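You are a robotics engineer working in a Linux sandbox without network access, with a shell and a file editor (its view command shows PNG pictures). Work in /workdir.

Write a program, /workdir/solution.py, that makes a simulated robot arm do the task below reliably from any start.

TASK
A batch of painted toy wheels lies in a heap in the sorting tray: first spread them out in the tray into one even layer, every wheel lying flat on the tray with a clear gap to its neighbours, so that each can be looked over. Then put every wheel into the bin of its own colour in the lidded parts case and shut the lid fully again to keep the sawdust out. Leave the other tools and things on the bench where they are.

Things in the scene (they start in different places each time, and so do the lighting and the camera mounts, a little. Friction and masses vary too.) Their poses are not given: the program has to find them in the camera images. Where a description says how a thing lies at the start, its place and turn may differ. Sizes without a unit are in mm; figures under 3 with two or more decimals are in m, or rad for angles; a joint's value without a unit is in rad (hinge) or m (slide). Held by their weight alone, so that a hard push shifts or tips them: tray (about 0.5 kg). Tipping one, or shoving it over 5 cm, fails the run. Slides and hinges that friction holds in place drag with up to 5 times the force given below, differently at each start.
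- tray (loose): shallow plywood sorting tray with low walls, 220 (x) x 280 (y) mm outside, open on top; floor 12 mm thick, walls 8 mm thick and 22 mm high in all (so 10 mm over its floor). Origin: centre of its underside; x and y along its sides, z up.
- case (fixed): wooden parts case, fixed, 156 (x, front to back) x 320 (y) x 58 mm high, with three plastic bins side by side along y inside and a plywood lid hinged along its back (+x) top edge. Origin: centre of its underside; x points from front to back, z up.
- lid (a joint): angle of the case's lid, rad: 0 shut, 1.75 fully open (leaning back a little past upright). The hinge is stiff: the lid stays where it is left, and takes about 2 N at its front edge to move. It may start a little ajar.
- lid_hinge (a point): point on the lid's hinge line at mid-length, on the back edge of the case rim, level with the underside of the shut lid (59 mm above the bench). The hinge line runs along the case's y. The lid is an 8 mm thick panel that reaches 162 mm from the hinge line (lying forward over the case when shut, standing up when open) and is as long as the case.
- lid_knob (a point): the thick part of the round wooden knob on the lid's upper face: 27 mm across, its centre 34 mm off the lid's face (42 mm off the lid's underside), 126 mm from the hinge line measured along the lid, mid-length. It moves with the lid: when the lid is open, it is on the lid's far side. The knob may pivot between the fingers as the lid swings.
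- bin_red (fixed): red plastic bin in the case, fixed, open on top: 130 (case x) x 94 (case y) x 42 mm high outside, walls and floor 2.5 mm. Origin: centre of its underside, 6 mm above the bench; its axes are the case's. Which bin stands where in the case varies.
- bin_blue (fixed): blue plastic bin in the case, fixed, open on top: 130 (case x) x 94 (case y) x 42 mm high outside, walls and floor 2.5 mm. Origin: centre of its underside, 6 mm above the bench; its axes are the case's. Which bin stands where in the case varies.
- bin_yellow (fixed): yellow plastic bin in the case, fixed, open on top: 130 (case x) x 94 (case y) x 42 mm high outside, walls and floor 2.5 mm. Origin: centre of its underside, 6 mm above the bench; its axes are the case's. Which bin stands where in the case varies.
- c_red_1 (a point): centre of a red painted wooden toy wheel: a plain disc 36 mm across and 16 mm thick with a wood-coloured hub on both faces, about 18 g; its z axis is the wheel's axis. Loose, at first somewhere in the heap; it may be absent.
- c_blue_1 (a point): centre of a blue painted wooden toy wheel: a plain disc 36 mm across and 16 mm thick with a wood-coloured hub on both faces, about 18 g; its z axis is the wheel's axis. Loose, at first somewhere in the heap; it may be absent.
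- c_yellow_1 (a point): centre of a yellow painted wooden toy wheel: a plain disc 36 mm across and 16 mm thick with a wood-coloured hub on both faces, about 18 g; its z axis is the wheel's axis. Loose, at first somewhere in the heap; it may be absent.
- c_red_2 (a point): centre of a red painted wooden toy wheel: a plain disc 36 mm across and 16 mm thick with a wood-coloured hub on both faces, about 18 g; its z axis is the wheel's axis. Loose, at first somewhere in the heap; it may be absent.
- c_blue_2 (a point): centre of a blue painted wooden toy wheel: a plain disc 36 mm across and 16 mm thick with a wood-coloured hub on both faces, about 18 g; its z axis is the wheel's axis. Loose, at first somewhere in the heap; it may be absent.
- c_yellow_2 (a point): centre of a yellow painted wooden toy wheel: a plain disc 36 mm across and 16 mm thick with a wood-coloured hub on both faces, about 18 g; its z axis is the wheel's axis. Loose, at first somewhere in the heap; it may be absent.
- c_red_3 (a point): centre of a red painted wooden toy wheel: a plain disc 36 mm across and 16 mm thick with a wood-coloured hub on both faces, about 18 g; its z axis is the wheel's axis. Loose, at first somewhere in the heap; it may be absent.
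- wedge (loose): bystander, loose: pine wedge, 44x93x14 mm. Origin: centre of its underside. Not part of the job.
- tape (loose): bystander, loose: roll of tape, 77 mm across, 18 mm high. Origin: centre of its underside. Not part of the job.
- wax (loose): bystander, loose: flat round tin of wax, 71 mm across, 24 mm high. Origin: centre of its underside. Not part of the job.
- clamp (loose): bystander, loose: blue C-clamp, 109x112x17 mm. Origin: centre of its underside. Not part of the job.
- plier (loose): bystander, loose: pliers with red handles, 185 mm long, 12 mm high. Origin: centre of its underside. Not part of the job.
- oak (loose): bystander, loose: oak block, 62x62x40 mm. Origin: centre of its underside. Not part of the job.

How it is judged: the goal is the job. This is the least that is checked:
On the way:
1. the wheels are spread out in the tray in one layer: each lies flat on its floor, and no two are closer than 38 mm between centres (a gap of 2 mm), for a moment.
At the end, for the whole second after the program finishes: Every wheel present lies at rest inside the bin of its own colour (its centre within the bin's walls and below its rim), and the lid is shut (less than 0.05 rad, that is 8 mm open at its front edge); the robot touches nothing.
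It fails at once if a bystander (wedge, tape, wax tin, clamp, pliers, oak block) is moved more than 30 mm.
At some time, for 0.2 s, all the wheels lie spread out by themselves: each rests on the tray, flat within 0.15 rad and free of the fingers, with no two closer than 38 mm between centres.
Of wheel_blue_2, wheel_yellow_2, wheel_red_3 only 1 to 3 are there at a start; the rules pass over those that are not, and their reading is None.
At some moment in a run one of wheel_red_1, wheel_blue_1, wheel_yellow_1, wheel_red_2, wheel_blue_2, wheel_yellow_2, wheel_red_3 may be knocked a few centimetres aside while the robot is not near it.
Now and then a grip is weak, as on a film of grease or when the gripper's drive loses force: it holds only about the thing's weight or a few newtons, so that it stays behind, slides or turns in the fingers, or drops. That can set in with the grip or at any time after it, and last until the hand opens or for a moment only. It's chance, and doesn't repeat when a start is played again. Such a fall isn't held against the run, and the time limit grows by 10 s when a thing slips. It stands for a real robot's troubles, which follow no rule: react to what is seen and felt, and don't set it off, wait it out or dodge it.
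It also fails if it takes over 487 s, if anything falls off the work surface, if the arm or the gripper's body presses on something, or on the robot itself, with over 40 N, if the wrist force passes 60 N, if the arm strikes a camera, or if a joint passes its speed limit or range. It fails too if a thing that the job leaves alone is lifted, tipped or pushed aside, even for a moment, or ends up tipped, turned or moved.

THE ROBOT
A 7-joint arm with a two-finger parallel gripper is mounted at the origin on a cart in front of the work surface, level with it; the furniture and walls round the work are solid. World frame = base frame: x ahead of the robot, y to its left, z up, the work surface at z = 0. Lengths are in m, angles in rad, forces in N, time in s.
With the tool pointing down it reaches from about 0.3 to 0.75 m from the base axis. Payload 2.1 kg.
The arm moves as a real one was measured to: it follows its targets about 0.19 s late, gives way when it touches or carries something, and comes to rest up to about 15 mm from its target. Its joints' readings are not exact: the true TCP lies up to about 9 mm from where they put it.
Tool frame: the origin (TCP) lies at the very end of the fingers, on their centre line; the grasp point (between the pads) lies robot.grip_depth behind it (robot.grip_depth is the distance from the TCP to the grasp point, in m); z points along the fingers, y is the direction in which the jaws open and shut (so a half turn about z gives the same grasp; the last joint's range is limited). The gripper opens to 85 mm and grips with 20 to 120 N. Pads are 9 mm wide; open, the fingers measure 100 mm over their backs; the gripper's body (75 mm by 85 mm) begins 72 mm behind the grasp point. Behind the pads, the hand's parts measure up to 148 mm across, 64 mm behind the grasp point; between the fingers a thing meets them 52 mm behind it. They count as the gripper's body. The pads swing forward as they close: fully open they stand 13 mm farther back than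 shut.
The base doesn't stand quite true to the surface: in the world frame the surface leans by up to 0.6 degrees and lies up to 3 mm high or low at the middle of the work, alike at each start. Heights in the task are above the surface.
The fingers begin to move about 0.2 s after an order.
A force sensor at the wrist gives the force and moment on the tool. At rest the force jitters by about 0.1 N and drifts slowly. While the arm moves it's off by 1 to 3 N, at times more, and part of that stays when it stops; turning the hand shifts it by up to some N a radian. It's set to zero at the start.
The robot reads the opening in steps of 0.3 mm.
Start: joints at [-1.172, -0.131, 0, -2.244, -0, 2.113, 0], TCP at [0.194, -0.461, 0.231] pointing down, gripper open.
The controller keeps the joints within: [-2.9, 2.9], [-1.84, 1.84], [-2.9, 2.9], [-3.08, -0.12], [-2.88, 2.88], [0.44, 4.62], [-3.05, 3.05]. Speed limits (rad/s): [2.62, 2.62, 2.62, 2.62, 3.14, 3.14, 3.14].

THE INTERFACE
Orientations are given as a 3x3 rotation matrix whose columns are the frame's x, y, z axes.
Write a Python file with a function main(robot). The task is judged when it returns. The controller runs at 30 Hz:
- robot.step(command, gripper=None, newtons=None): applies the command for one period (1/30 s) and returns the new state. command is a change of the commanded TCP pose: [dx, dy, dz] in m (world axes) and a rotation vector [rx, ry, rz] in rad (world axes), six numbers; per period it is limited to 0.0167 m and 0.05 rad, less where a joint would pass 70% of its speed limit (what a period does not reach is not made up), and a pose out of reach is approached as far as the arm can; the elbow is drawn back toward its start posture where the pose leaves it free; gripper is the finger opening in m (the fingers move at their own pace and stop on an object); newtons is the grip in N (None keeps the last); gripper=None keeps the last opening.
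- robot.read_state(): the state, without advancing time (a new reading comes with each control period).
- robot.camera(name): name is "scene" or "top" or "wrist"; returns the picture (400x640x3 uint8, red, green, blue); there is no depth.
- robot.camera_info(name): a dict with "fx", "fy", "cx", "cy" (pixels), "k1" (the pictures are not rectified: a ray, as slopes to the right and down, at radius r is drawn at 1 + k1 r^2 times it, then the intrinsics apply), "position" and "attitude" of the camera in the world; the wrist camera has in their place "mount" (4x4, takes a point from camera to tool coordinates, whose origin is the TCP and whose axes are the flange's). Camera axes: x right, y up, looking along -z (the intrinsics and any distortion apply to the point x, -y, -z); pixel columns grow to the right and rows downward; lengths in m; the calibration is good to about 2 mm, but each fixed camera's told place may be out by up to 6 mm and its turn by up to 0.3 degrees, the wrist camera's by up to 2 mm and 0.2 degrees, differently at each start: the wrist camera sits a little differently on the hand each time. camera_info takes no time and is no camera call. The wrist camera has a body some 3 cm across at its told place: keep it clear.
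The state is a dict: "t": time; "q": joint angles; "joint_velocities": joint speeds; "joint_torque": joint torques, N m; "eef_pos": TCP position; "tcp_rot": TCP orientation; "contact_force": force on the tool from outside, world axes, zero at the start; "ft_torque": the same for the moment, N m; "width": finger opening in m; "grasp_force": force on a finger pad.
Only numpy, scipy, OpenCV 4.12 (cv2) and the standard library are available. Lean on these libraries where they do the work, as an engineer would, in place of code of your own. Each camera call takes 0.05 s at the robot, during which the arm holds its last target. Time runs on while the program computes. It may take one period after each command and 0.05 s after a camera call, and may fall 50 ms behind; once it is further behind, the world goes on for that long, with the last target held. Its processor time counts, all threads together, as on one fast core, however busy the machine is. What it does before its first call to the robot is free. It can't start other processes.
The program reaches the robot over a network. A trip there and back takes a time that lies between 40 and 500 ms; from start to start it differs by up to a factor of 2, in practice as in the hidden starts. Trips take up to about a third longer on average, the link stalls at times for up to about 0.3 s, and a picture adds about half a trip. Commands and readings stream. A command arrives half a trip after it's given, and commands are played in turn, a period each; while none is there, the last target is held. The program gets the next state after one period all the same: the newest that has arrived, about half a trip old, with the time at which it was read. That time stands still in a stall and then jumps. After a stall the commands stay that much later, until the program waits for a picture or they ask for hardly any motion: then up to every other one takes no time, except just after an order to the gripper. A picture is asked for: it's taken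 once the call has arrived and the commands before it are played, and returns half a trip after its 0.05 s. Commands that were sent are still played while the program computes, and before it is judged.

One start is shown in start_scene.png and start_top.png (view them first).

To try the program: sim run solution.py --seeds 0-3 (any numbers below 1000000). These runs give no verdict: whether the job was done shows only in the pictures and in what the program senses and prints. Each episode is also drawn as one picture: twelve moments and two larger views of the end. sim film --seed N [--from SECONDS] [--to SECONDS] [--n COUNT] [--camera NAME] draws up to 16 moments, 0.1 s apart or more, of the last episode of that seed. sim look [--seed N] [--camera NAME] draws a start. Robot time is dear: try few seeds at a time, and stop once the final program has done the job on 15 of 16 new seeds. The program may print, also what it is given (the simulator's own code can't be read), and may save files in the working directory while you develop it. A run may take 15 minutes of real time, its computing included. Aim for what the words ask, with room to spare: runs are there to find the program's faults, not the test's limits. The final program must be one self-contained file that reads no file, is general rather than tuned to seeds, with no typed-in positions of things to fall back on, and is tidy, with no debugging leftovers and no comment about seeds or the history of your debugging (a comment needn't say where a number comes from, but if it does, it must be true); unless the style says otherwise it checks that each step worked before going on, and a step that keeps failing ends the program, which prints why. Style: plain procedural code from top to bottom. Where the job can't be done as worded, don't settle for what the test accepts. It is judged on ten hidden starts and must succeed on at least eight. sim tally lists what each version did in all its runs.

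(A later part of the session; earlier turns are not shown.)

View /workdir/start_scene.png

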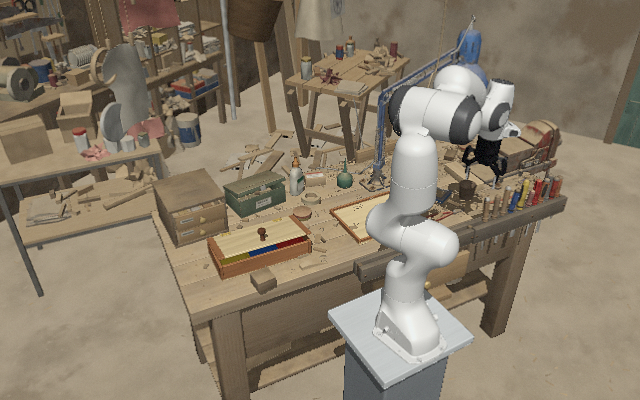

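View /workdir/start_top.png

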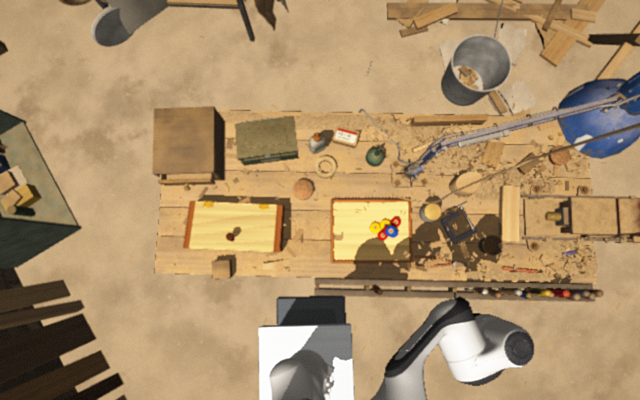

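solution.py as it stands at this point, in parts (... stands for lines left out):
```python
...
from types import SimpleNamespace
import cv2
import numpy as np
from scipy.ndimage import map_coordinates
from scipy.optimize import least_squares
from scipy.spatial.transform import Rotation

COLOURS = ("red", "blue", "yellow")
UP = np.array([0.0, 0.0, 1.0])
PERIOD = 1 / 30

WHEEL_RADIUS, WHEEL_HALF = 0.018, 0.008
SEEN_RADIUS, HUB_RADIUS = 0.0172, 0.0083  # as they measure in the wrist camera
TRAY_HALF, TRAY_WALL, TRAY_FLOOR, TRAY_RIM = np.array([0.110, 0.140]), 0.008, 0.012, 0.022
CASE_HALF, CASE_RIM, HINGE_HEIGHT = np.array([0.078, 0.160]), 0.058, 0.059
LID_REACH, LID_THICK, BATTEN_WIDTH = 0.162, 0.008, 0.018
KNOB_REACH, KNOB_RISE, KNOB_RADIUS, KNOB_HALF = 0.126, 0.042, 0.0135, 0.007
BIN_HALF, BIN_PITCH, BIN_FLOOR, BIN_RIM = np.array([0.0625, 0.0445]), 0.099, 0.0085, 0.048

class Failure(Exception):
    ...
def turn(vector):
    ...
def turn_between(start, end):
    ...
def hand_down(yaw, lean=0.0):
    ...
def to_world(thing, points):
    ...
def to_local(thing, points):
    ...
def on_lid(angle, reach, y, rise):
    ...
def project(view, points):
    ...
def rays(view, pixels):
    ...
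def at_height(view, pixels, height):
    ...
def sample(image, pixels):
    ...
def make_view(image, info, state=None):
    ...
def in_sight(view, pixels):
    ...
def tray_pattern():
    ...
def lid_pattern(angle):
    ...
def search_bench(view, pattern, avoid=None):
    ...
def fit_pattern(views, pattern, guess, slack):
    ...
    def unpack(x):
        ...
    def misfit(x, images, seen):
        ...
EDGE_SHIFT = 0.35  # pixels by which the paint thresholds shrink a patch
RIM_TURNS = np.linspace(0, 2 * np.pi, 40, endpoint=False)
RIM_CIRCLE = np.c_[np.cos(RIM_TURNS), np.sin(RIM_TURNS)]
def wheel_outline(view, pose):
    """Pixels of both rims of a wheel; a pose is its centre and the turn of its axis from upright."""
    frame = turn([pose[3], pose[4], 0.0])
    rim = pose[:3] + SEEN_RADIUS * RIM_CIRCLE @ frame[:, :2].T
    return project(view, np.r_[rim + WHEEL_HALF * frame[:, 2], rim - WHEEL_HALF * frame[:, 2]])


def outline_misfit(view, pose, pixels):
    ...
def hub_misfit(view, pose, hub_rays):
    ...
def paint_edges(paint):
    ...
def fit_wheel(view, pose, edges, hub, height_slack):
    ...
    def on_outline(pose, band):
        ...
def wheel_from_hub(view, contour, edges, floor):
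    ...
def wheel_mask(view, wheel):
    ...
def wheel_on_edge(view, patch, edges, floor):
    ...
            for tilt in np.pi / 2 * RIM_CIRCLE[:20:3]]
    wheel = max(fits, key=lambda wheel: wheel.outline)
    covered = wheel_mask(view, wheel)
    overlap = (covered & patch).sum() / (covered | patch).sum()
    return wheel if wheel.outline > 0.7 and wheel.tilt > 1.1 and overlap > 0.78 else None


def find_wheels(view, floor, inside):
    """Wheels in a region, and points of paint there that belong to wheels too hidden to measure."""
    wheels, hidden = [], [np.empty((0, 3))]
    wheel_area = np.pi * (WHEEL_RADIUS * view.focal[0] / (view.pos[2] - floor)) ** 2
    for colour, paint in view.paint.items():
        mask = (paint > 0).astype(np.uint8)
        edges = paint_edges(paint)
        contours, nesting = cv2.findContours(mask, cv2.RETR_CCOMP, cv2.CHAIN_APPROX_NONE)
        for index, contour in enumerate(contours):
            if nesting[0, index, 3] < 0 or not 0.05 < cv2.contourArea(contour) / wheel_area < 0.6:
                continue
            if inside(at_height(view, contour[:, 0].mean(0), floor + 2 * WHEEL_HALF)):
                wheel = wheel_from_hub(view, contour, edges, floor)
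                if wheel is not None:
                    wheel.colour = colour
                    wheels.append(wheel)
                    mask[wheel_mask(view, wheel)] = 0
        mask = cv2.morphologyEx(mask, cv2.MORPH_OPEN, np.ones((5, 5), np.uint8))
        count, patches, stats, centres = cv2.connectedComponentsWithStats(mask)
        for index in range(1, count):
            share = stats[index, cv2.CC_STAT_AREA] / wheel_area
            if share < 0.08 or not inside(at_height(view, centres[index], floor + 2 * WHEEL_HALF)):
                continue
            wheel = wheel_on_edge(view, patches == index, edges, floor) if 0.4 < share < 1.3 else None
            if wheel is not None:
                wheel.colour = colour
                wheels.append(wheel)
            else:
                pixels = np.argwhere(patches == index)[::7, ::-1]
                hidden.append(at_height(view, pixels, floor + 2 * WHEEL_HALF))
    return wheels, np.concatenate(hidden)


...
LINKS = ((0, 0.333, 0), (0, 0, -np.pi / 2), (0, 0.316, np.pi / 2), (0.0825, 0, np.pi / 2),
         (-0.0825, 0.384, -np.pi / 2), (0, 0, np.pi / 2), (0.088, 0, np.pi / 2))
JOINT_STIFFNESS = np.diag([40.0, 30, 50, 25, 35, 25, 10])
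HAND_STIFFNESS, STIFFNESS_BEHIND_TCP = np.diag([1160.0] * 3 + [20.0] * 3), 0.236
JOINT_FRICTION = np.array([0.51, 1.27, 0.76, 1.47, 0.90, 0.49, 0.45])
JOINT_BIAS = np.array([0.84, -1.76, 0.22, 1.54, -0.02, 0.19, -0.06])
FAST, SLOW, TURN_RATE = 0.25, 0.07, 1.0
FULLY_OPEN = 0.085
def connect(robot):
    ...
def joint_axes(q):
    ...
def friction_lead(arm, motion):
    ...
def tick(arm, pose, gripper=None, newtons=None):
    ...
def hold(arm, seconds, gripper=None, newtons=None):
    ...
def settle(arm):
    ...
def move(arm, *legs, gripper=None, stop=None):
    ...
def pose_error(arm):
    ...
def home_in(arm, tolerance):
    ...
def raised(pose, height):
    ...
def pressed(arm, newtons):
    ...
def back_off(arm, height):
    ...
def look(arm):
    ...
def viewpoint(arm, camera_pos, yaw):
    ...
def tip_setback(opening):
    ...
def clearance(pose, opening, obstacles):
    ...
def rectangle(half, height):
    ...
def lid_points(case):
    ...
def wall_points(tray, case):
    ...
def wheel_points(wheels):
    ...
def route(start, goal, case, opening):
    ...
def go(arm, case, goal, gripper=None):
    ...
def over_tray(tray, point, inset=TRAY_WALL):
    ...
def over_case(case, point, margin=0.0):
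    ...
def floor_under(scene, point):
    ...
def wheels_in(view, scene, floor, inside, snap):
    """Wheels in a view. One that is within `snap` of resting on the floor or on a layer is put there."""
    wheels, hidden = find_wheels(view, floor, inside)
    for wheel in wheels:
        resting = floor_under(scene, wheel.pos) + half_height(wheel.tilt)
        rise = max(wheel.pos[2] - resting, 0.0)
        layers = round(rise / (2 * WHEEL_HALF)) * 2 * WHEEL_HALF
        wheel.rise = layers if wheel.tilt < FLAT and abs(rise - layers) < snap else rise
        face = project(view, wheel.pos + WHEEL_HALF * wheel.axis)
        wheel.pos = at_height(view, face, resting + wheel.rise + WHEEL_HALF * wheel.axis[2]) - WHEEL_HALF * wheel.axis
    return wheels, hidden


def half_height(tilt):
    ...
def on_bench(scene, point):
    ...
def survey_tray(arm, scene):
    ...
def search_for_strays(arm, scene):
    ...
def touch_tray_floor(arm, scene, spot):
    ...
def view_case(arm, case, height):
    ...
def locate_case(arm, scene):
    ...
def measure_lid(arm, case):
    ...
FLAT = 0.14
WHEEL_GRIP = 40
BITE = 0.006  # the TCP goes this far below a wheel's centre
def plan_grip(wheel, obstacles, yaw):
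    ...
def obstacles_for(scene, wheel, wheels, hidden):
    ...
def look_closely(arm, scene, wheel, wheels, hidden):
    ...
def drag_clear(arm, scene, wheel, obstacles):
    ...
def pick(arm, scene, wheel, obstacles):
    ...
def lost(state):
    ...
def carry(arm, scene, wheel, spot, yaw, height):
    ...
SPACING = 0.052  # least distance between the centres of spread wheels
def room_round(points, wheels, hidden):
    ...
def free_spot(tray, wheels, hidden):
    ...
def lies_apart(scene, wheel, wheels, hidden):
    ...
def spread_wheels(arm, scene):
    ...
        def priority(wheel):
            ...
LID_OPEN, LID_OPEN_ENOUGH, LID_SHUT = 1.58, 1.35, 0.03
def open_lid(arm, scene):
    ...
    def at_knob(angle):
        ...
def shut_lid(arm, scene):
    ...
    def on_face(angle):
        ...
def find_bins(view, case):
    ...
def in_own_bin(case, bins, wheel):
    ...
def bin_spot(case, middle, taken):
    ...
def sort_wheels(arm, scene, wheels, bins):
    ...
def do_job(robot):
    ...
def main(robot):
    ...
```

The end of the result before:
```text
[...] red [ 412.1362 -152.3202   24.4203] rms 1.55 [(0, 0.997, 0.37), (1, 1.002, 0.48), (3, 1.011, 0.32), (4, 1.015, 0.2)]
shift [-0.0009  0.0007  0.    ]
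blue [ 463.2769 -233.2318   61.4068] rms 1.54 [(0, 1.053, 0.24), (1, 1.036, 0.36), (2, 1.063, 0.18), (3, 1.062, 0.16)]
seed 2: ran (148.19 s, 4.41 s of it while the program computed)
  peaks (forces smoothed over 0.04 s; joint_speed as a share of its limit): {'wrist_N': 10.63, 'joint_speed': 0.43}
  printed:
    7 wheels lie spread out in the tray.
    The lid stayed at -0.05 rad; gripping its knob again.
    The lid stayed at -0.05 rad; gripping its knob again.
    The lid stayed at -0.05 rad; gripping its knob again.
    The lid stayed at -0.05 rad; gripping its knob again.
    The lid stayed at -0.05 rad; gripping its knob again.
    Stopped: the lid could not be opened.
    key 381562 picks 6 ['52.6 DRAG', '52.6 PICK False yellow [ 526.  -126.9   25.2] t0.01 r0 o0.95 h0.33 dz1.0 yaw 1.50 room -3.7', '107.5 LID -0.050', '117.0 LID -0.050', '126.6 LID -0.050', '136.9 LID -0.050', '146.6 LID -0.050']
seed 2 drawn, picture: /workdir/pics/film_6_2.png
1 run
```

```bash
cd /workdir; cat d/r381562.txt; cat > show.py <<'E'
import sys
from solution import *
import pickle
pics,log,scene=pickle.load(open('d/r%s.pkl'%sys.argv[1],'rb'))
ims=[]
for k in map(int,sys.argv[2:]):
    im=cv2.convertScaleAbs(pics[k][0],alpha=1.3);cv2.putText(im,str(k),(5,20),0,.7,(0,255,0),2);ims.append(im)
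while len(ims)%3:ims.append(ims[0]*0)
cv2.imwrite('m.png',np.vstack([np.hstack(ims[i:i+3]) for i in range(0,len(ims),3)])[...,::-1])
E
```

View /workdir/pics/film_6_2.png

```text
   0.0   top [ 508. -122.    0.] yaw -0.120 ang 0.000 m 0.62
   0.0   top [514. 229.   0.] yaw -0.150 ang 0.000 m 0.45
   4.0 pic 0 v0.035 delay 0.36
   4.0   fit [ 512.6 -134.     4. ] yaw -0.119 ang 0.000 m 0.99
   4.0     red [542.  -67.5  24. ] t0.03 r0 o1.00 h0.14 dz-0.3
   4.0     blue [ 531.1 -116.9   56. ] t0.01 r32 o1.00 h0.12 dz5.0
   4.0     yellow [ 566.5 -139.2   24. ] t0.01 r0 o1.00 h0.43 dz7.9
   4.0     hidden 225
   6.7   settle [ 2.8  0.8  1.   2.7 -0.5  1.9] trim [0. 0. 0.] F [-0.3  0.2 -0. ] w0.0
  10.1 pic 1 v0.002 delay 0.35
  10.1 touch [ 512.6 -134.     5.2] [-3.6  0.4 -0. ]
  13.7 pic 2 v0.030 delay 0.35
  13.7   fit [509.6 219.9   8.1] yaw -0.108 ang 0.174 m 0.98
  13.7   fit [509.6 219.9   8. ] yaw -0.108 ang 0.175 m 0.98
  15.4 pic 3 v0.017 delay 0.35
  15.4   fit [507.9 220.8   8.8] yaw -0.109 ang 0.162 m 0.97
  15.4   fit [507.9 220.7   8.6] yaw -0.110 ang 0.162 m 0.97
  18.3 pic 4 v0.001 delay 0.35
  18.3   fit [ 508.3 -132.3    5.3] yaw -0.118 ang 0.000 m 0.99
  18.3     red [537.6 -65.8  25.2] t0.02 r0 o1.00 h0.12 dz-1.2
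  18.3     blue [ 527.  -115.5   57.2] t0.03 r32 o0.95 h0.14 dz5.4
  18.3     yellow [ 562.1 -137.5   25.2] t0.01 r0 o1.00 h0.44 dz7.1
  18.3     hidden 222
  20.8 pic 5 v0.001 delay 0.35
  20.8     red [538.8 -62.4  25.2] t0.02 r0 o1.00 h0.20 dz-1.9
  20.8     blue [ 528.3 -112.4   57.2] t0.02 r32 o1.00 h0.27 dz-1.2
  20.8     yellow [ 563.6 -134.2   25.2] t0.05 r0 o0.70 h0.20 dz3.5
  20.8     hidden 504
  22.7   settle [ 0.1 -1.5 -0.1  0.8  1.  -3.5] trim [0. 0. 0.] F [0.1 0.2 0. ] w56.1
  24.0   settle [-0.2 -2.  -0.9 -0.8  1.5 -3.7] trim [0. 0. 0.] F [0.  0.3 0.3] w56.1
  24.5 PICK True blue [ 528.3 -112.4   57.2] t0.02 r32 o1.00 h0.27 dz-1.2 yaw -0.11 room 10.0
  27.3   settle [ 0.  -2.4 -1.2 -1.5  2.6 -3. ] trim [0. 0. 0.] F [-0.5  0.4  0. ] w33.7
  28.5 CARRY True [ 435.9 -216.4   17.2]
  30.7 pic 6 v0.006 delay 0.35
  30.7   fit [ 508.8 -132.9    5.5] yaw -0.121 ang 0.000 m 0.99
  30.7     red [538.4 -66.5  25.2] t0.03 r0 o1.00 h0.13 dz-0.6
  30.7     red [ 530.  -109.6   41.2] t0.02 r16 o0.90 h0.15 dz7.5
  30.7     blue [ 435.4 -219.1   25.2] t0.05 r0 o1.00 h0.17 dz-1.4
  30.7     yellow [ 560.3 -138.1   41.2] t0.03 r16 o1.00 h0.44 dz-7.8
  30.7     hidden 225
  33.2 pic 7 v0.003 delay 0.35
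  33.2     red [ 530.9 -106.1   41.2] t0.02 r16 o0.90 h0.15 dz-0.3
  33.2     red [538.9 -62.6  25.2] t0.02 r0 o1.00 h0.23 dz-1.7
  33.2     yellow [ 563.8 -134.6   25.2] t0.04 r0 o0.75 h0.19 dz2.0
  33.2     hidden 522
  34.9   settle [ 0.7  0.5 -0.1 -0.5  1.   1.4] trim [0. 0. 0.] F [-0.1  0.4  0.2] w56.1
  36.2   settle [ 0.7  1.1 -0.9  1.3  0.6  1.7] trim [0. 0. 0.] F [-0.   0.4  0. ] w56.1
  36.7 PICK True red [ 530.9 -106.1   41.2] t0.02 r16 o0.90 h0.15 dz-0.3 yaw -0.11 room 10.0
  39.6   settle [ 4.3 -0.8 -0.5  0.5  0.9  8.5] trim [0. 0. 0.] F [-0.4  0.4 -0.2] w33.7
  40.7 CARRY True [ 559.2 -231.7   17.2]
  42.9 pic 8 v0.001 delay 0.35
  42.9   fit [ 508.1 -132.4    4.9] yaw -0.121 ang 0.000 m 0.99
  42.9     red [ 555.1 -235.2   25.2] t0.05 r0 o1.00 h0.12 dz0.5
  42.9     red [ 549.2 -101.7   25.2] t0.03 r0 o1.00 h0.14 dz5.1
  42.9     red [537.7 -66.2  25.2] t0.03 r0 o1.00 h0.12 dz-1.0
  42.9     blue [512.7 -94.6  25.2] t0.01 r0 o1.00 h0.10 dz4.0
  42.9     blue [ 435.  -218.5   25.2] t0.04 r0 o1.00 h0.17 dz-2.4
  42.9     yellow [ 562.  -137.9   25.2] t0.01 r0 o1.00 h0.43 dz7.0
  42.9     yellow [ 524.4 -131.    41.2] t0.10 r16 o1.00 h0.49 dz-5.4
  42.9     hidden 0
  45.1 pic 9 v0.001 delay 0.35
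  45.1     red [550.6 -97.7  25.2] t0.02 r0 o0.85 h0.24 dz-1.1
  45.1     red [538.6 -62.2  25.2] t0.02 r0 o1.00 h0.26 dz-2.5
  45.1     blue [513.6 -90.8  25.2] t0.03 r0 o1.00 h0.14 dz0.9
  45.1     yellow [ 563.5 -134.    25.2] t0.04 r0 o0.80 h0.20 dz2.0
  45.1     yellow [ 526.  -126.9   25.2] t0.01 r0 o0.95 h0.33 dz1.0
  45.1     hidden 0
  48.5   settle [ 1.   1.6 -0.4  3.7 -0.1 10.6] trim [0. 0. 0.] F [-0.6  0.4  0.2] w0.0
  52.6 DRAG
  52.6 PICK False yellow [ 526.  -126.9   25.2] t0.01 r0 o0.95 h0.33 dz1.0 yaw 1.50 room -3.7
  55.6 pic 10 v0.004 delay 0.35
  55.6   fit [ 508.3 -132.4    5.1] yaw -0.120 ang 0.000 m 0.99
  55.6     red [ 555.4 -235.2   25.2] t0.05 r0 o1.00 h0.13 dz0.6
  55.6     red [ 549.5 -101.6   25.2] t0.03 r0 o1.00 h0.14 dz4.9
  55.6     red [537.9 -66.1  25.2] t0.02 r0 o1.00 h0.14 dz-0.8
  55.6     blue [513.  -94.5  25.2] t0.02 r0 o1.00 h0.11 dz4.3
  55.6     blue [ 435.1 -218.5   25.2] t0.04 r0 o1.00 h0.17 dz-2.0
  55.6     yellow [ 562.3 -137.9   25.2] t0.03 r0 o1.00 h0.41 dz6.3
  55.6     yellow [ 516.1 -139.2   41.2] t0.07 r16 o1.00 h0.45 dz-7.7
  55.6     hidden 0
  57.7 pic 11 v0.005 delay 0.34
  57.7     blue [513.7 -90.5  25.2] t0.03 r0 o1.00 h0.15 dz0.5
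  57.7     yellow [ 563.7 -133.8   25.2] t0.02 r0 o0.90 h0.17 dz-0.2
  57.7     yellow [ 517.6 -135.4   25.2] t0.03 r0 o1.00 h0.27 dz-1.1
  57.7     hidden 218
  60.4   settle [ 0.5 -0.6 -0.5  0.9  1.1  8.3] trim [0. 0. 0.] F [-0.5  0.5  0.2] w56.1
  61.8   settle [ 1.2  1.4 -1.   3.   0.6 10.9] trim [0. 0. 0.] F [-0.5  0.7 -0.2] w56.1
  62.2 PICK True yellow [ 517.6 -135.4   25.2] t0.03 r0 o1.00 h0.27 dz-1.1 yaw 0.92 room 6.7
  64.6   settle [ 0.6  1.6 -1.2  2.8  1.3  2.2] trim [0. 0. 0.] F [-0.1  0.6 -0.2] w33.3
  65.6 CARRY True [457.7 -33.7  17.2]
  67.9 pic 12 v0.004 delay 0.34
  67.9   fit [ 508.8 -131.9    5.6] yaw -0.120 ang 0.000 m 0.99
  67.9     red [ 555.9 -234.8   25.2] t0.05 r0 o1.00 h0.12 dz1.6
  67.9     red [ 550.  -101.1   25.2] t0.01 r0 o1.00 h0.13 dz3.2
  67.9     red [509.4 -30.2  25.2] t0.02 r0 o1.00 h0.16 dz-3.6
  67.9     blue [513.4 -93.9  25.2] t0.02 r0 o1.00 h0.11 dz3.7
  67.9     blue [ 435.5 -218.2   25.2] t0.04 r0 o1.00 h0.19 dz-1.9
  67.9     yellow [ 562.8 -137.4   25.2] t0.03 r0 o1.00 h0.39 dz6.8
  67.9     yellow [458.3 -39.4  25.2] t0.05 r0 o1.00 h0.26 dz-1.1
  67.9     hidden 0
  70.2 pic 13 v0.001 delay 0.34
  70.2     red [550.9 -98.6  25.2] t0.03 r0 o1.00 h0.16 dz0.1
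  70.2     blue [513.8 -91.2  25.2] t0.02 r0 o1.00 h0.18 dz1.0
  70.2     yellow [ 563.9 -134.9   25.2] t0.02 r0 o0.80 h0.27 dz0.5
  70.2     hidden 0
  71.7   settle [ 0.8 -2.2  0.1 -2.8  1.  -2.8] trim [0. 0. 0.] F [-0.   0.3  0.3] w56.1
  73.1   settle [ 0.8 -2.9 -0.8 -5.4  1.6 -2.4] trim [0. 0. 0.] F [0.2 0.1 0.1] w56.1
  73.6 PICK True red [550.9 -98.6  25.2] t0.03 r0 o1.00 h0.16 dz0.1 yaw -0.65 room 9.7
  75.7   settle [ 2.1 -2.7 -0.3 -5.8 -0.9 -3.7] trim [0. 0. 0.] F [-0.  -0.1 -0.2] w33.7
  76.7 CARRY True [581.4 -48.   17.2]
  79.0 pic 14 v0.001 delay 0.34
  79.0   fit [ 508.2 -132.6    4.3] yaw -0.120 ang 0.000 m 0.99
  79.0     red [578.4 -51.1  25.2] t0.03 r0 o1.00 h0.12 dz-2.7
  79.0     red [ 555.1 -235.1   25.2] t0.05 r0 o1.00 h0.13 dz-0.7
  79.0     red [508.3 -31.3  25.2] t0.00 r0 o1.00 h0.16 dz-5.6
  79.0     blue [512.4 -94.8  25.2] t0.02 r0 o1.00 h0.10 dz2.7
  79.0     blue [ 435.  -218.7   25.2] t0.04 r0 o1.00 h0.19 dz-2.7
  79.0     yellow [ 561.8 -138.    25.2] t0.03 r0 o1.00 h0.39 dz4.4
  79.0     yellow [457.4 -40.5  25.2] t0.05 r0 o1.00 h0.25 dz-2.1
  79.0     hidden 0
  81.8 pic 15 v0.009 delay 0.34
  81.8     red [510.7 -26.2  25.2] t0.04 r0 o1.00 h0.30 dz-2.0
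  81.8     blue [515.  -90.2  25.2] t0.03 r0 o1.00 h0.23 dz0.9
  81.8     yellow [458.9 -35.7  25.2] t0.04 r0 o1.00 h0.21 dz0.1
  81.8     hidden 212
  83.5   settle [ 1.1  1.1 -0.2  2.8  1.3 11.2] trim [0. 0. 0.] F [-0.4  0.7  0.1] w52.1
  84.8   settle [ 1.3  2.1 -1.1  6.1  1.5 11. ] trim [0. 0. 0.] F [-0.4  0.8  0. ] w52.1
  85.3 PICK True red [510.7 -26.2  25.2] t0.04 r0 o1.00 h0.30 dz-2.0 yaw 1.05 room 8.0
  87.8   settle [  0.1  -1.3  -1.2  -3.    2.9 -11.7] trim [0. 0. 0.] F [-0.4  0.5  0. ] w33.3
  88.7 CARRY True [ 444.8 -140.4   17.2]
  91.1 pic 16 v0.005 delay 0.34
  91.1   fit [ 508.7 -132.5    5.4] yaw -0.120 ang 0.000 m 0.99
  91.1     red [579.4 -50.8  25.2] t0.02 r0 o1.00 h0.14 dz-1.8
  91.1     red [ 555.7 -235.5   25.2] t0.06 r0 o1.00 h0.14 dz1.0
  91.1     red [ 446.6 -141.9   25.2] t0.03 r0 o1.00 h0.12 dz1.5
  91.1     blue [513.2 -94.6  25.2] t0.02 r0 o1.00 h0.09 dz3.3
  91.1     blue [ 435.2 -218.8   25.2] t0.05 r0 o1.00 h0.20 dz-0.6
  91.1     yellow [ 562.6 -138.    25.2] t0.03 r0 o1.00 h0.38 dz6.9
  91.1     yellow [458.1 -40.   25.2] t0.05 r0 o1.00 h0.25 dz-1.5
  91.1     hidden 0
  94.0 pic 17 v0.018 delay 0.34
  94.0   fit [508.9 220.1   7.7] yaw -0.107 ang 0.181 m 0.98
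  94.0   fit [508.9 220.1   7.6] yaw -0.107 ang 0.182 m 0.98
  95.7 pic 18 v0.011 delay 0.34
  95.7   fit [508.2 221.1   7.6] yaw -0.106 ang 0.177 m 0.97
  95.7   fit [508.1 221.2   7.4] yaw -0.107 ang 0.180 m 0.97
  97.8   settle [-0.3  1.9  1.5  2.8  0.4  3.8] trim [0. 0. 0.] F [-0.1  0.2  0.1] w60.1
  98.5   settle [0.4 0.3 1.5 3.5 1.1 0.1] trim [-0.2  1.7  1.4] F [-0.1  0.6  0.1] w60.1
 100.1   settle [-0.1  0.1 -2.1  1.6  1.8  0.8] trim [-0.2  1.7  1.4] F [-0.3  0.5  0.1] w60.1
 104.4   settle [ 22.6  -2.9  -5.8   4.9 -45.   -6. ] trim [-0.2  1.7  1.4] F [-8.9  0.1  4.5] w22.4
 107.5 pic 19 v0.003 delay 0.34
 107.5 LID -0.050
 110.0   settle [ 0.4 -0.3 -0.   0.6 -0.3  0.4] trim [-0.2  1.7  1.4] F [-0.1  0.5 -0. ] w60.1
 111.6   settle [ 0.2 -0.4 -2.2 -0.8  0.6  0.6] trim [-0.2  1.7  1.4] F [-0.1  0.3  0.2] w60.1
 113.1   settle [ 0.4 -0.4 -1.2  0.2  1.2  0.3] trim [-0.2  1.7  1.4] F [-0.1  0.4  0. ] w0.0
 117.0 pic 20 v0.002 delay 0.34
 117.0 LID -0.050
 119.6   settle [ 0.9 -1.5 -0.  -0.1 -0.4 -3.3] trim [-0.2  1.7  1.4] F [0.  0.5 0.1] w60.1
 121.2   settle [ 0.3 -0.6 -2.2 -1.3  0.4 -0. ] trim [-0.2  1.7  1.4] F [-0.   0.8  0. ] w60.1
 122.7   settle [ 0.6 -0.6 -1.2 -0.9  0.7 -0.2] trim [-0.2  1.7  1.4] F [0.1 0.5 0.1] w0.0
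 126.6 pic 21 v0.002 delay 0.34
 126.6 LID -0.050
 129.1   settle [ 1.5 -1.5 -0.2  0.4 -1.1 -3.3] trim [-0.2  1.7  1.4] F [ 0.1  0.1 -0.5] w60.1
 129.9   settle [-0.   0.2 -0.4 -0.3  0.9  1. ] trim [1.2 0.4 1.2] F [0.2 0.3 0.2] w60.1
 131.5   settle [-1.1  0.6 -2.  -1.2  0.8  2.8] trim [1.2 0.4 1.2] F [0.2 0.2 0.2] w60.1
 133.0   settle [-0.8  0.6 -1.  -1.   1.   2.7] trim [1.2 0.4 1.2] F [0.5 0.6 0.2] w0.0
 136.9 pic 22 v0.001 delay 0.34
 136.9 LID -0.050
 139.4   settle [-0.4 -0.3  0.2 -0.2 -0.1 -2.2] trim [1.2 0.4 1.2] F [-0.2  0.7  0.2] w60.1
 141.0   settle [-1.1  0.7 -2.  -1.4  0.7  1. ] trim [1.2 0.4 1.2] F [0.1 0.4 0. ] w60.1
 142.5   settle [-0.8  0.7 -1.  -1.   1.   0.8] trim [1.2 0.4 1.2] F [0.2 0.5 0.1] w0.0
 146.6 pic 23 v0.001 delay 0.34
 146.6 LID -0.050
```

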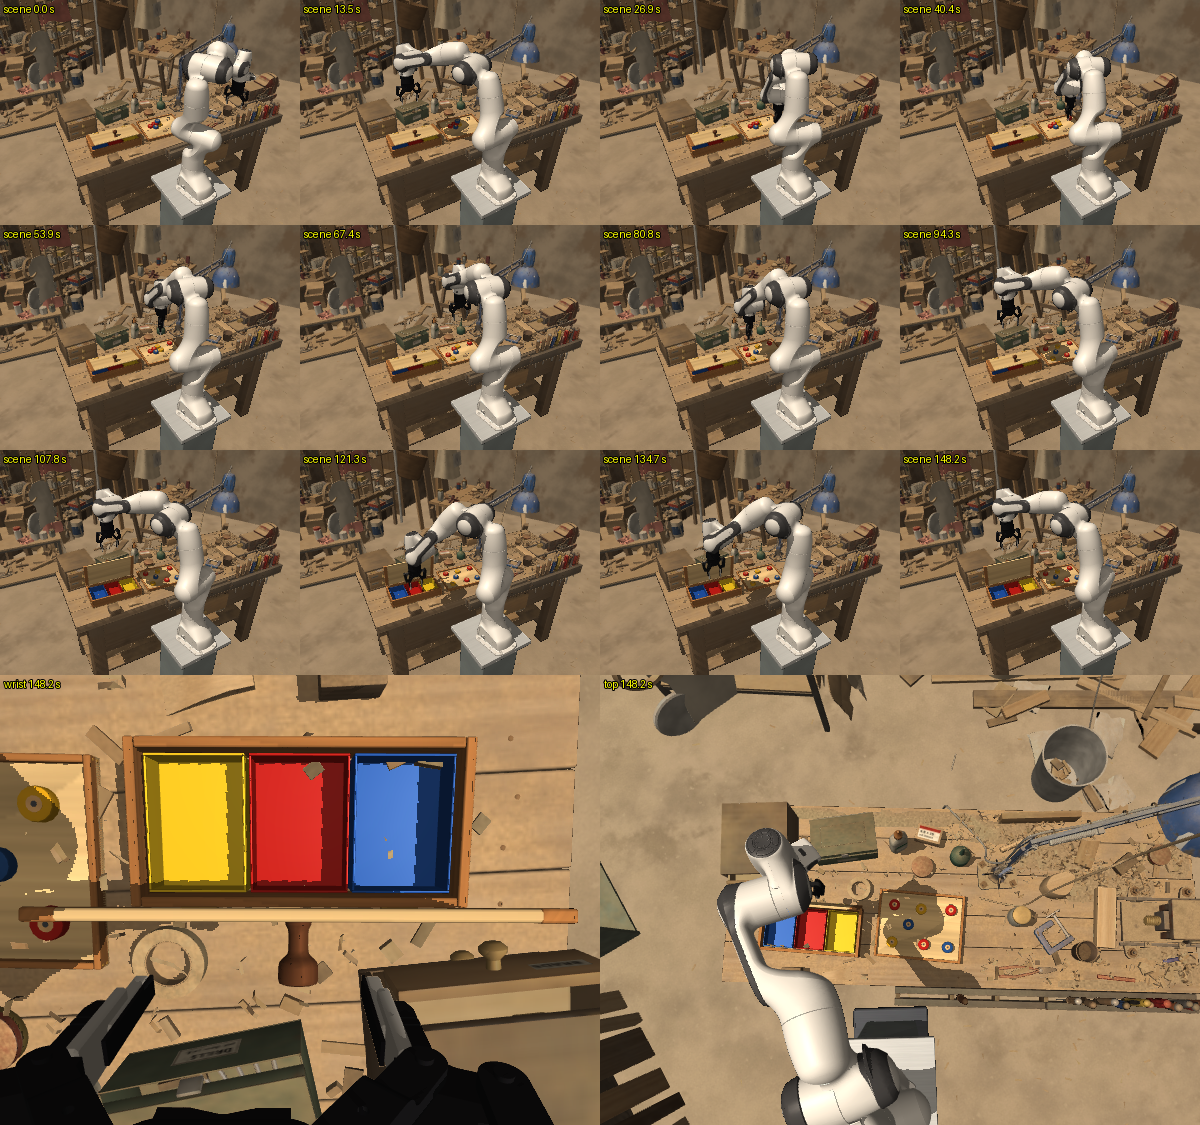

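```bash
cd /workdir; python3 show.py 381562 16 18 19 1 9 11; sim film --seed 2 --from 99 --to 106 --n 6 --camera scene; sim film --seed 2 --from 103 --to 105 --n 2 --camera top
```

View /workdir/m.png

```text
picture: /workdir/pics/part_1_2.png
picture: /workdir/pics/part_2_2.png
```

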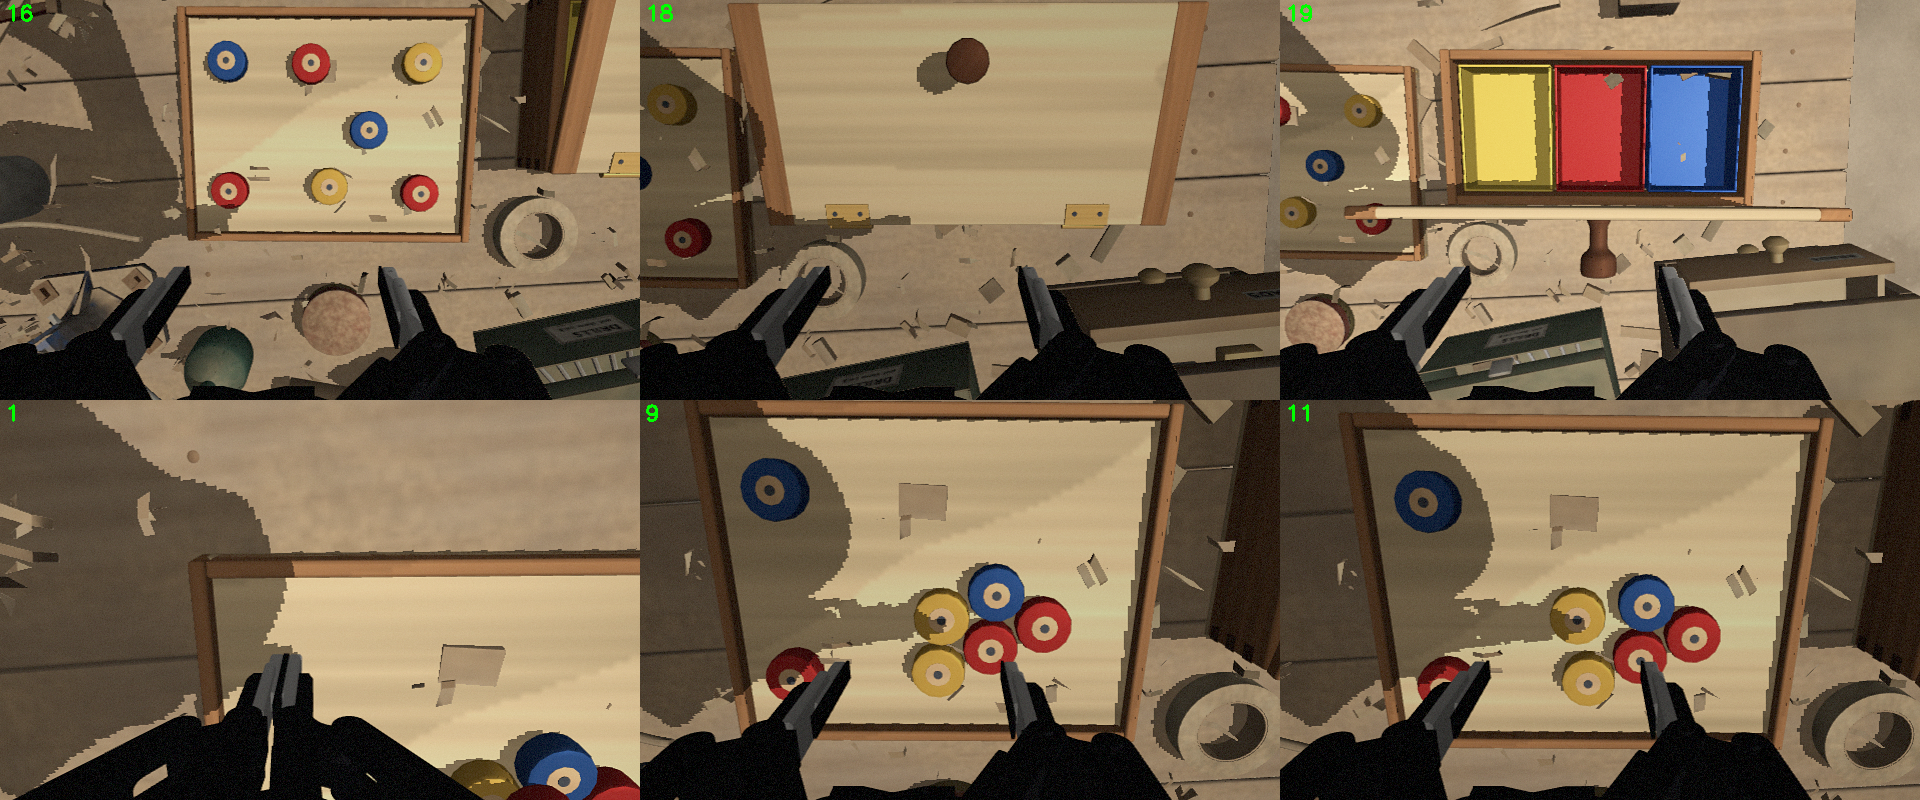

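```bash
cd /workdir; cat > t5.py <<'E'
from solution import *
import solution as S, pickle
np.set_printoptions(precision=1,suppress=True,linewidth=200)
pics,log,scene=pickle.load(open('d/r381562.pkl','rb'));inf,top,_,_=pickle.load(open('d/e2_457416.pkl','rb'))
V=make_view(*pics[19]);T=make_view(top,inf['top']);c=scene.case
print(to_local(c,at_height(V,np.array([[179,66],[272,66],[275,66],[366,66],[370,67],[463,67],[183,191],[456,191.]]),c.pos[2]+.048))*1000)
print(to_local(c,at_height(V,np.array([[160,50],[170,59],[482,51],[472,60.]]),c.pos[2]+.058))*1000)
def tri(*o): return least_squares(lambda p:np.concatenate([project(v,p)-u for v,u in o]),[.7,.3,.1]).x*1000
print('knob',tri((V,[497,243]),(make_view(*pics[18]),[560,275])),tri((V,[497,243]),(T,[188.5,188.5])))
print('drawer corner',tri((V,[603,245]),(T,[162.5,185])),'box corner',tri((V,[640,290]),(T,[156,173])))
i=np.argmin(abs(log[:,0]-104.4));print(log[i-130:i+20:8,[0,1,3,6,8,9,11,12,13]]*[1,1e3,1e3,1e3,1e3,1,1,1e3,1])
k=to_local(c,log[i,6:9]+[0,0,.0157])-[.078,0,.059];print(np.arctan2(k[2],-k[0])-np.arctan2(42,126),np.hypot(k[0],k[2]))
VS=[make_view(*pics[k]) for k in (4,5,6,7,8,9,10,11,12,13,14,15,16)]
src=open('solution.py').read()
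for half,R,hub in ((.008,.0172,.0083),(.007,.0174,.0085),(.006,.0175,.0085),(.0065,.0176,.0086)):
    g={};exec(src.replace("np.r_[rim + WHEEL_HALF * frame[:, 2], rim - WHEEL_HALF * frame[:, 2]]","np.r_[rim + %f * frame[:, 2], rim - %f * frame[:, 2]]"%(half,half)).replace("0.0172, 0.0083","%f, %f"%(R,hub)),g)
    rows=[]
    for v in VS:
        ws,h=g['find_wheels'](v,.0172,lambda p:over_tray(scene.tray,p))
        rows+=[(v.pos[2]>.35,COLOURS.index(w.colour),(w.pos[2]*1000-25.2+6)%16-6,w.tilt*100,w.hub_error*100) for w in ws]
    r=np.array(rows);print(half,R,hub)
    for far in (0,1):
        for col in range(3):
            m=r[(r[:,0]==far)&(r[:,1]==col),2:];print('  ',far,col,len(m),m.mean(0),m.std(0))
E
python3 t5.py
```

View /workdir/pics/part_1_2.png

```text
[[ -62.6 -144.1   48. ]
 [ -62.9  -49.8   48. ]
 [ -62.9  -46.8   48. ]
 [ -63.1   45.4   48. ]
 [ -62.1   49.5   48. ]
 [ -62.3  143.7   48. ]
 [  65.7 -147.7   48. ]
 [  64.8  144.6   48. ]]
[[ -76.1 -158.3   58. ]
 [ -67.7 -149.    58. ]
 [ -75.9  157.9   58. ]
 [ -67.5  148.7   58. ]]
knob [624.8 368.1 129.9] [628.2 372.8 119.3]
drawer corner [634.3 458.4 135.7] box corner [669.3 475.2 156.8]
[[100.1 469.7 114.4 469.9 116.5  -0.3   0.1  60.1   0. ]
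 [100.3 469.7 114.4 469.9 116.5  -0.3   0.   60.1   0. ]
 [100.6 469.7 114.4 470.  116.5  -0.1   0.   56.4   0. ]
 [100.9 470.  114.8 470.3 117.2  -1.9   2.5  22.8  78.7]
 [101.1 477.1 126.3 470.3 117.2  -2.7   3.6  22.8  78.9]
 [101.4 488.7 140.8 470.3 117.3   1.3  -5.7  22.8  78.7]
 [101.7 502.2 153.6 471.7 120.    0.   -9.7  22.8  78.8]
 [101.9 517.3 164.4 477.9 129.5  -3.2 -10.   22.4  78.9]
 [102.2 533.8 172.9 484.3 137.8  -5.1  -8.9  22.4  79. ]
 [102.5 551.3 179.  494.8 148.7  -6.7  -8.   22.4  79. ]
 [102.7 569.5 182.6 508.  159.4  -8.4  -5.1  22.4  79. ]
 [103.  588.  183.6 523.4 168.9 -10.1  -3.3  22.4  78.9]
 [103.3 606.5 181.9 540.8 176.5 -10.9  -0.6  22.4  78.8]
 [103.5 624.  177.9 560.5 181.7 -10.3   1.2  22.4  78.6]
 [103.8 628.6 176.5 579.8 183.9  -9.7   2.7  22.4  78.4]
 [104.1 628.6 176.5 598.6 183.3  -8.3   4.7  22.4  78.4]
 [104.3 628.6 176.5 605.8 182.4  -8.8   4.5  22.4  78.3]
 [104.6 628.6 176.5 606.2 182.3  -8.6   4.7  22.4  78.3]
 [104.9 628.6 176.5 606.2 182.3  -8.5   4.3  22.4  78.3]]
1.4031974342921598 0.13301739507685087
0.008 0.0172 0.0083
   0 0 9 [-1.1  3.1 22.8] [1.6 2.2 4.5]
   0 1 8 [ 0.8  3.9 23.9] [1.2 1.8 7.4]
   0 2 10 [ 0.9  3.3 25.3] [1.3 1.3 8.8]
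   1 0 18 [ 0.5  3.1 13.5] [3.1 1.6 1.2]
   1 1 12 [ 1.   3.1 14.5] [3.  1.3 3.9]
   1 2 12 [ 3.8  4.  38.2] [4.6 2.4 7.9]
0.007 0.0174 0.0085
   0 0 9 [-1.4  1.9 17.6] [1.1 0.9 8.8]
   0 1 8 [-1.4  1.7 17.3] [1.6 0.9 3.4]
   0 2 6 [ 1.8 14.4 41.6] [ 3.8 20.9  8.2]
   1 0 18 [-1.5  2.7 12.4] [3.3 0.9 4.5]
   1 1 12 [-2.2  2.6 12.1] [2.4 0.6 2.8]
   1 2 4 [-0.7  5.9 45.3] [2.3 0.6 2.6]
0.006 0.0175 0.0085
   0 0 9 [ 0.2  2.2 24.8] [0.7 0.8 7. ]
   0 1 8 [-0.2  1.9 23.4] [1.1 0.6 3.2]
   0 2 4 [ 1.3 20.6 44. ] [ 2.9 23.6  6.3]
   1 0 18 [-0.7  2.7 13. ] [3.1 0.8 3.9]
   1 1 12 [-1.6  2.6 12. ] [1.6 0.6 2.4]
   1 2 2 [-1.5  4.8 47.7] [1.1 1.2 1.9]
0.0065 0.0176 0.0086
   0 0 9 [-2.5  2.  23.3] [0.9 1.  8.7]
   0 1 8 [-2.9  1.4 21.8] [1.3 0.5 3.8]
   0 2 6 [ 3.9 34.7 35.6] [ 4.7 30.1 10.1]
   1 0 18 [ 1.7  2.7 13.9] [6.3 0.7 4.6]
   1 1 12 [ 2.7  2.6 12.9] [6.1 0.4 3.4]
   1 2 3 [-3.9  6.6 49.3] [0.6 0.4 0.4]
```

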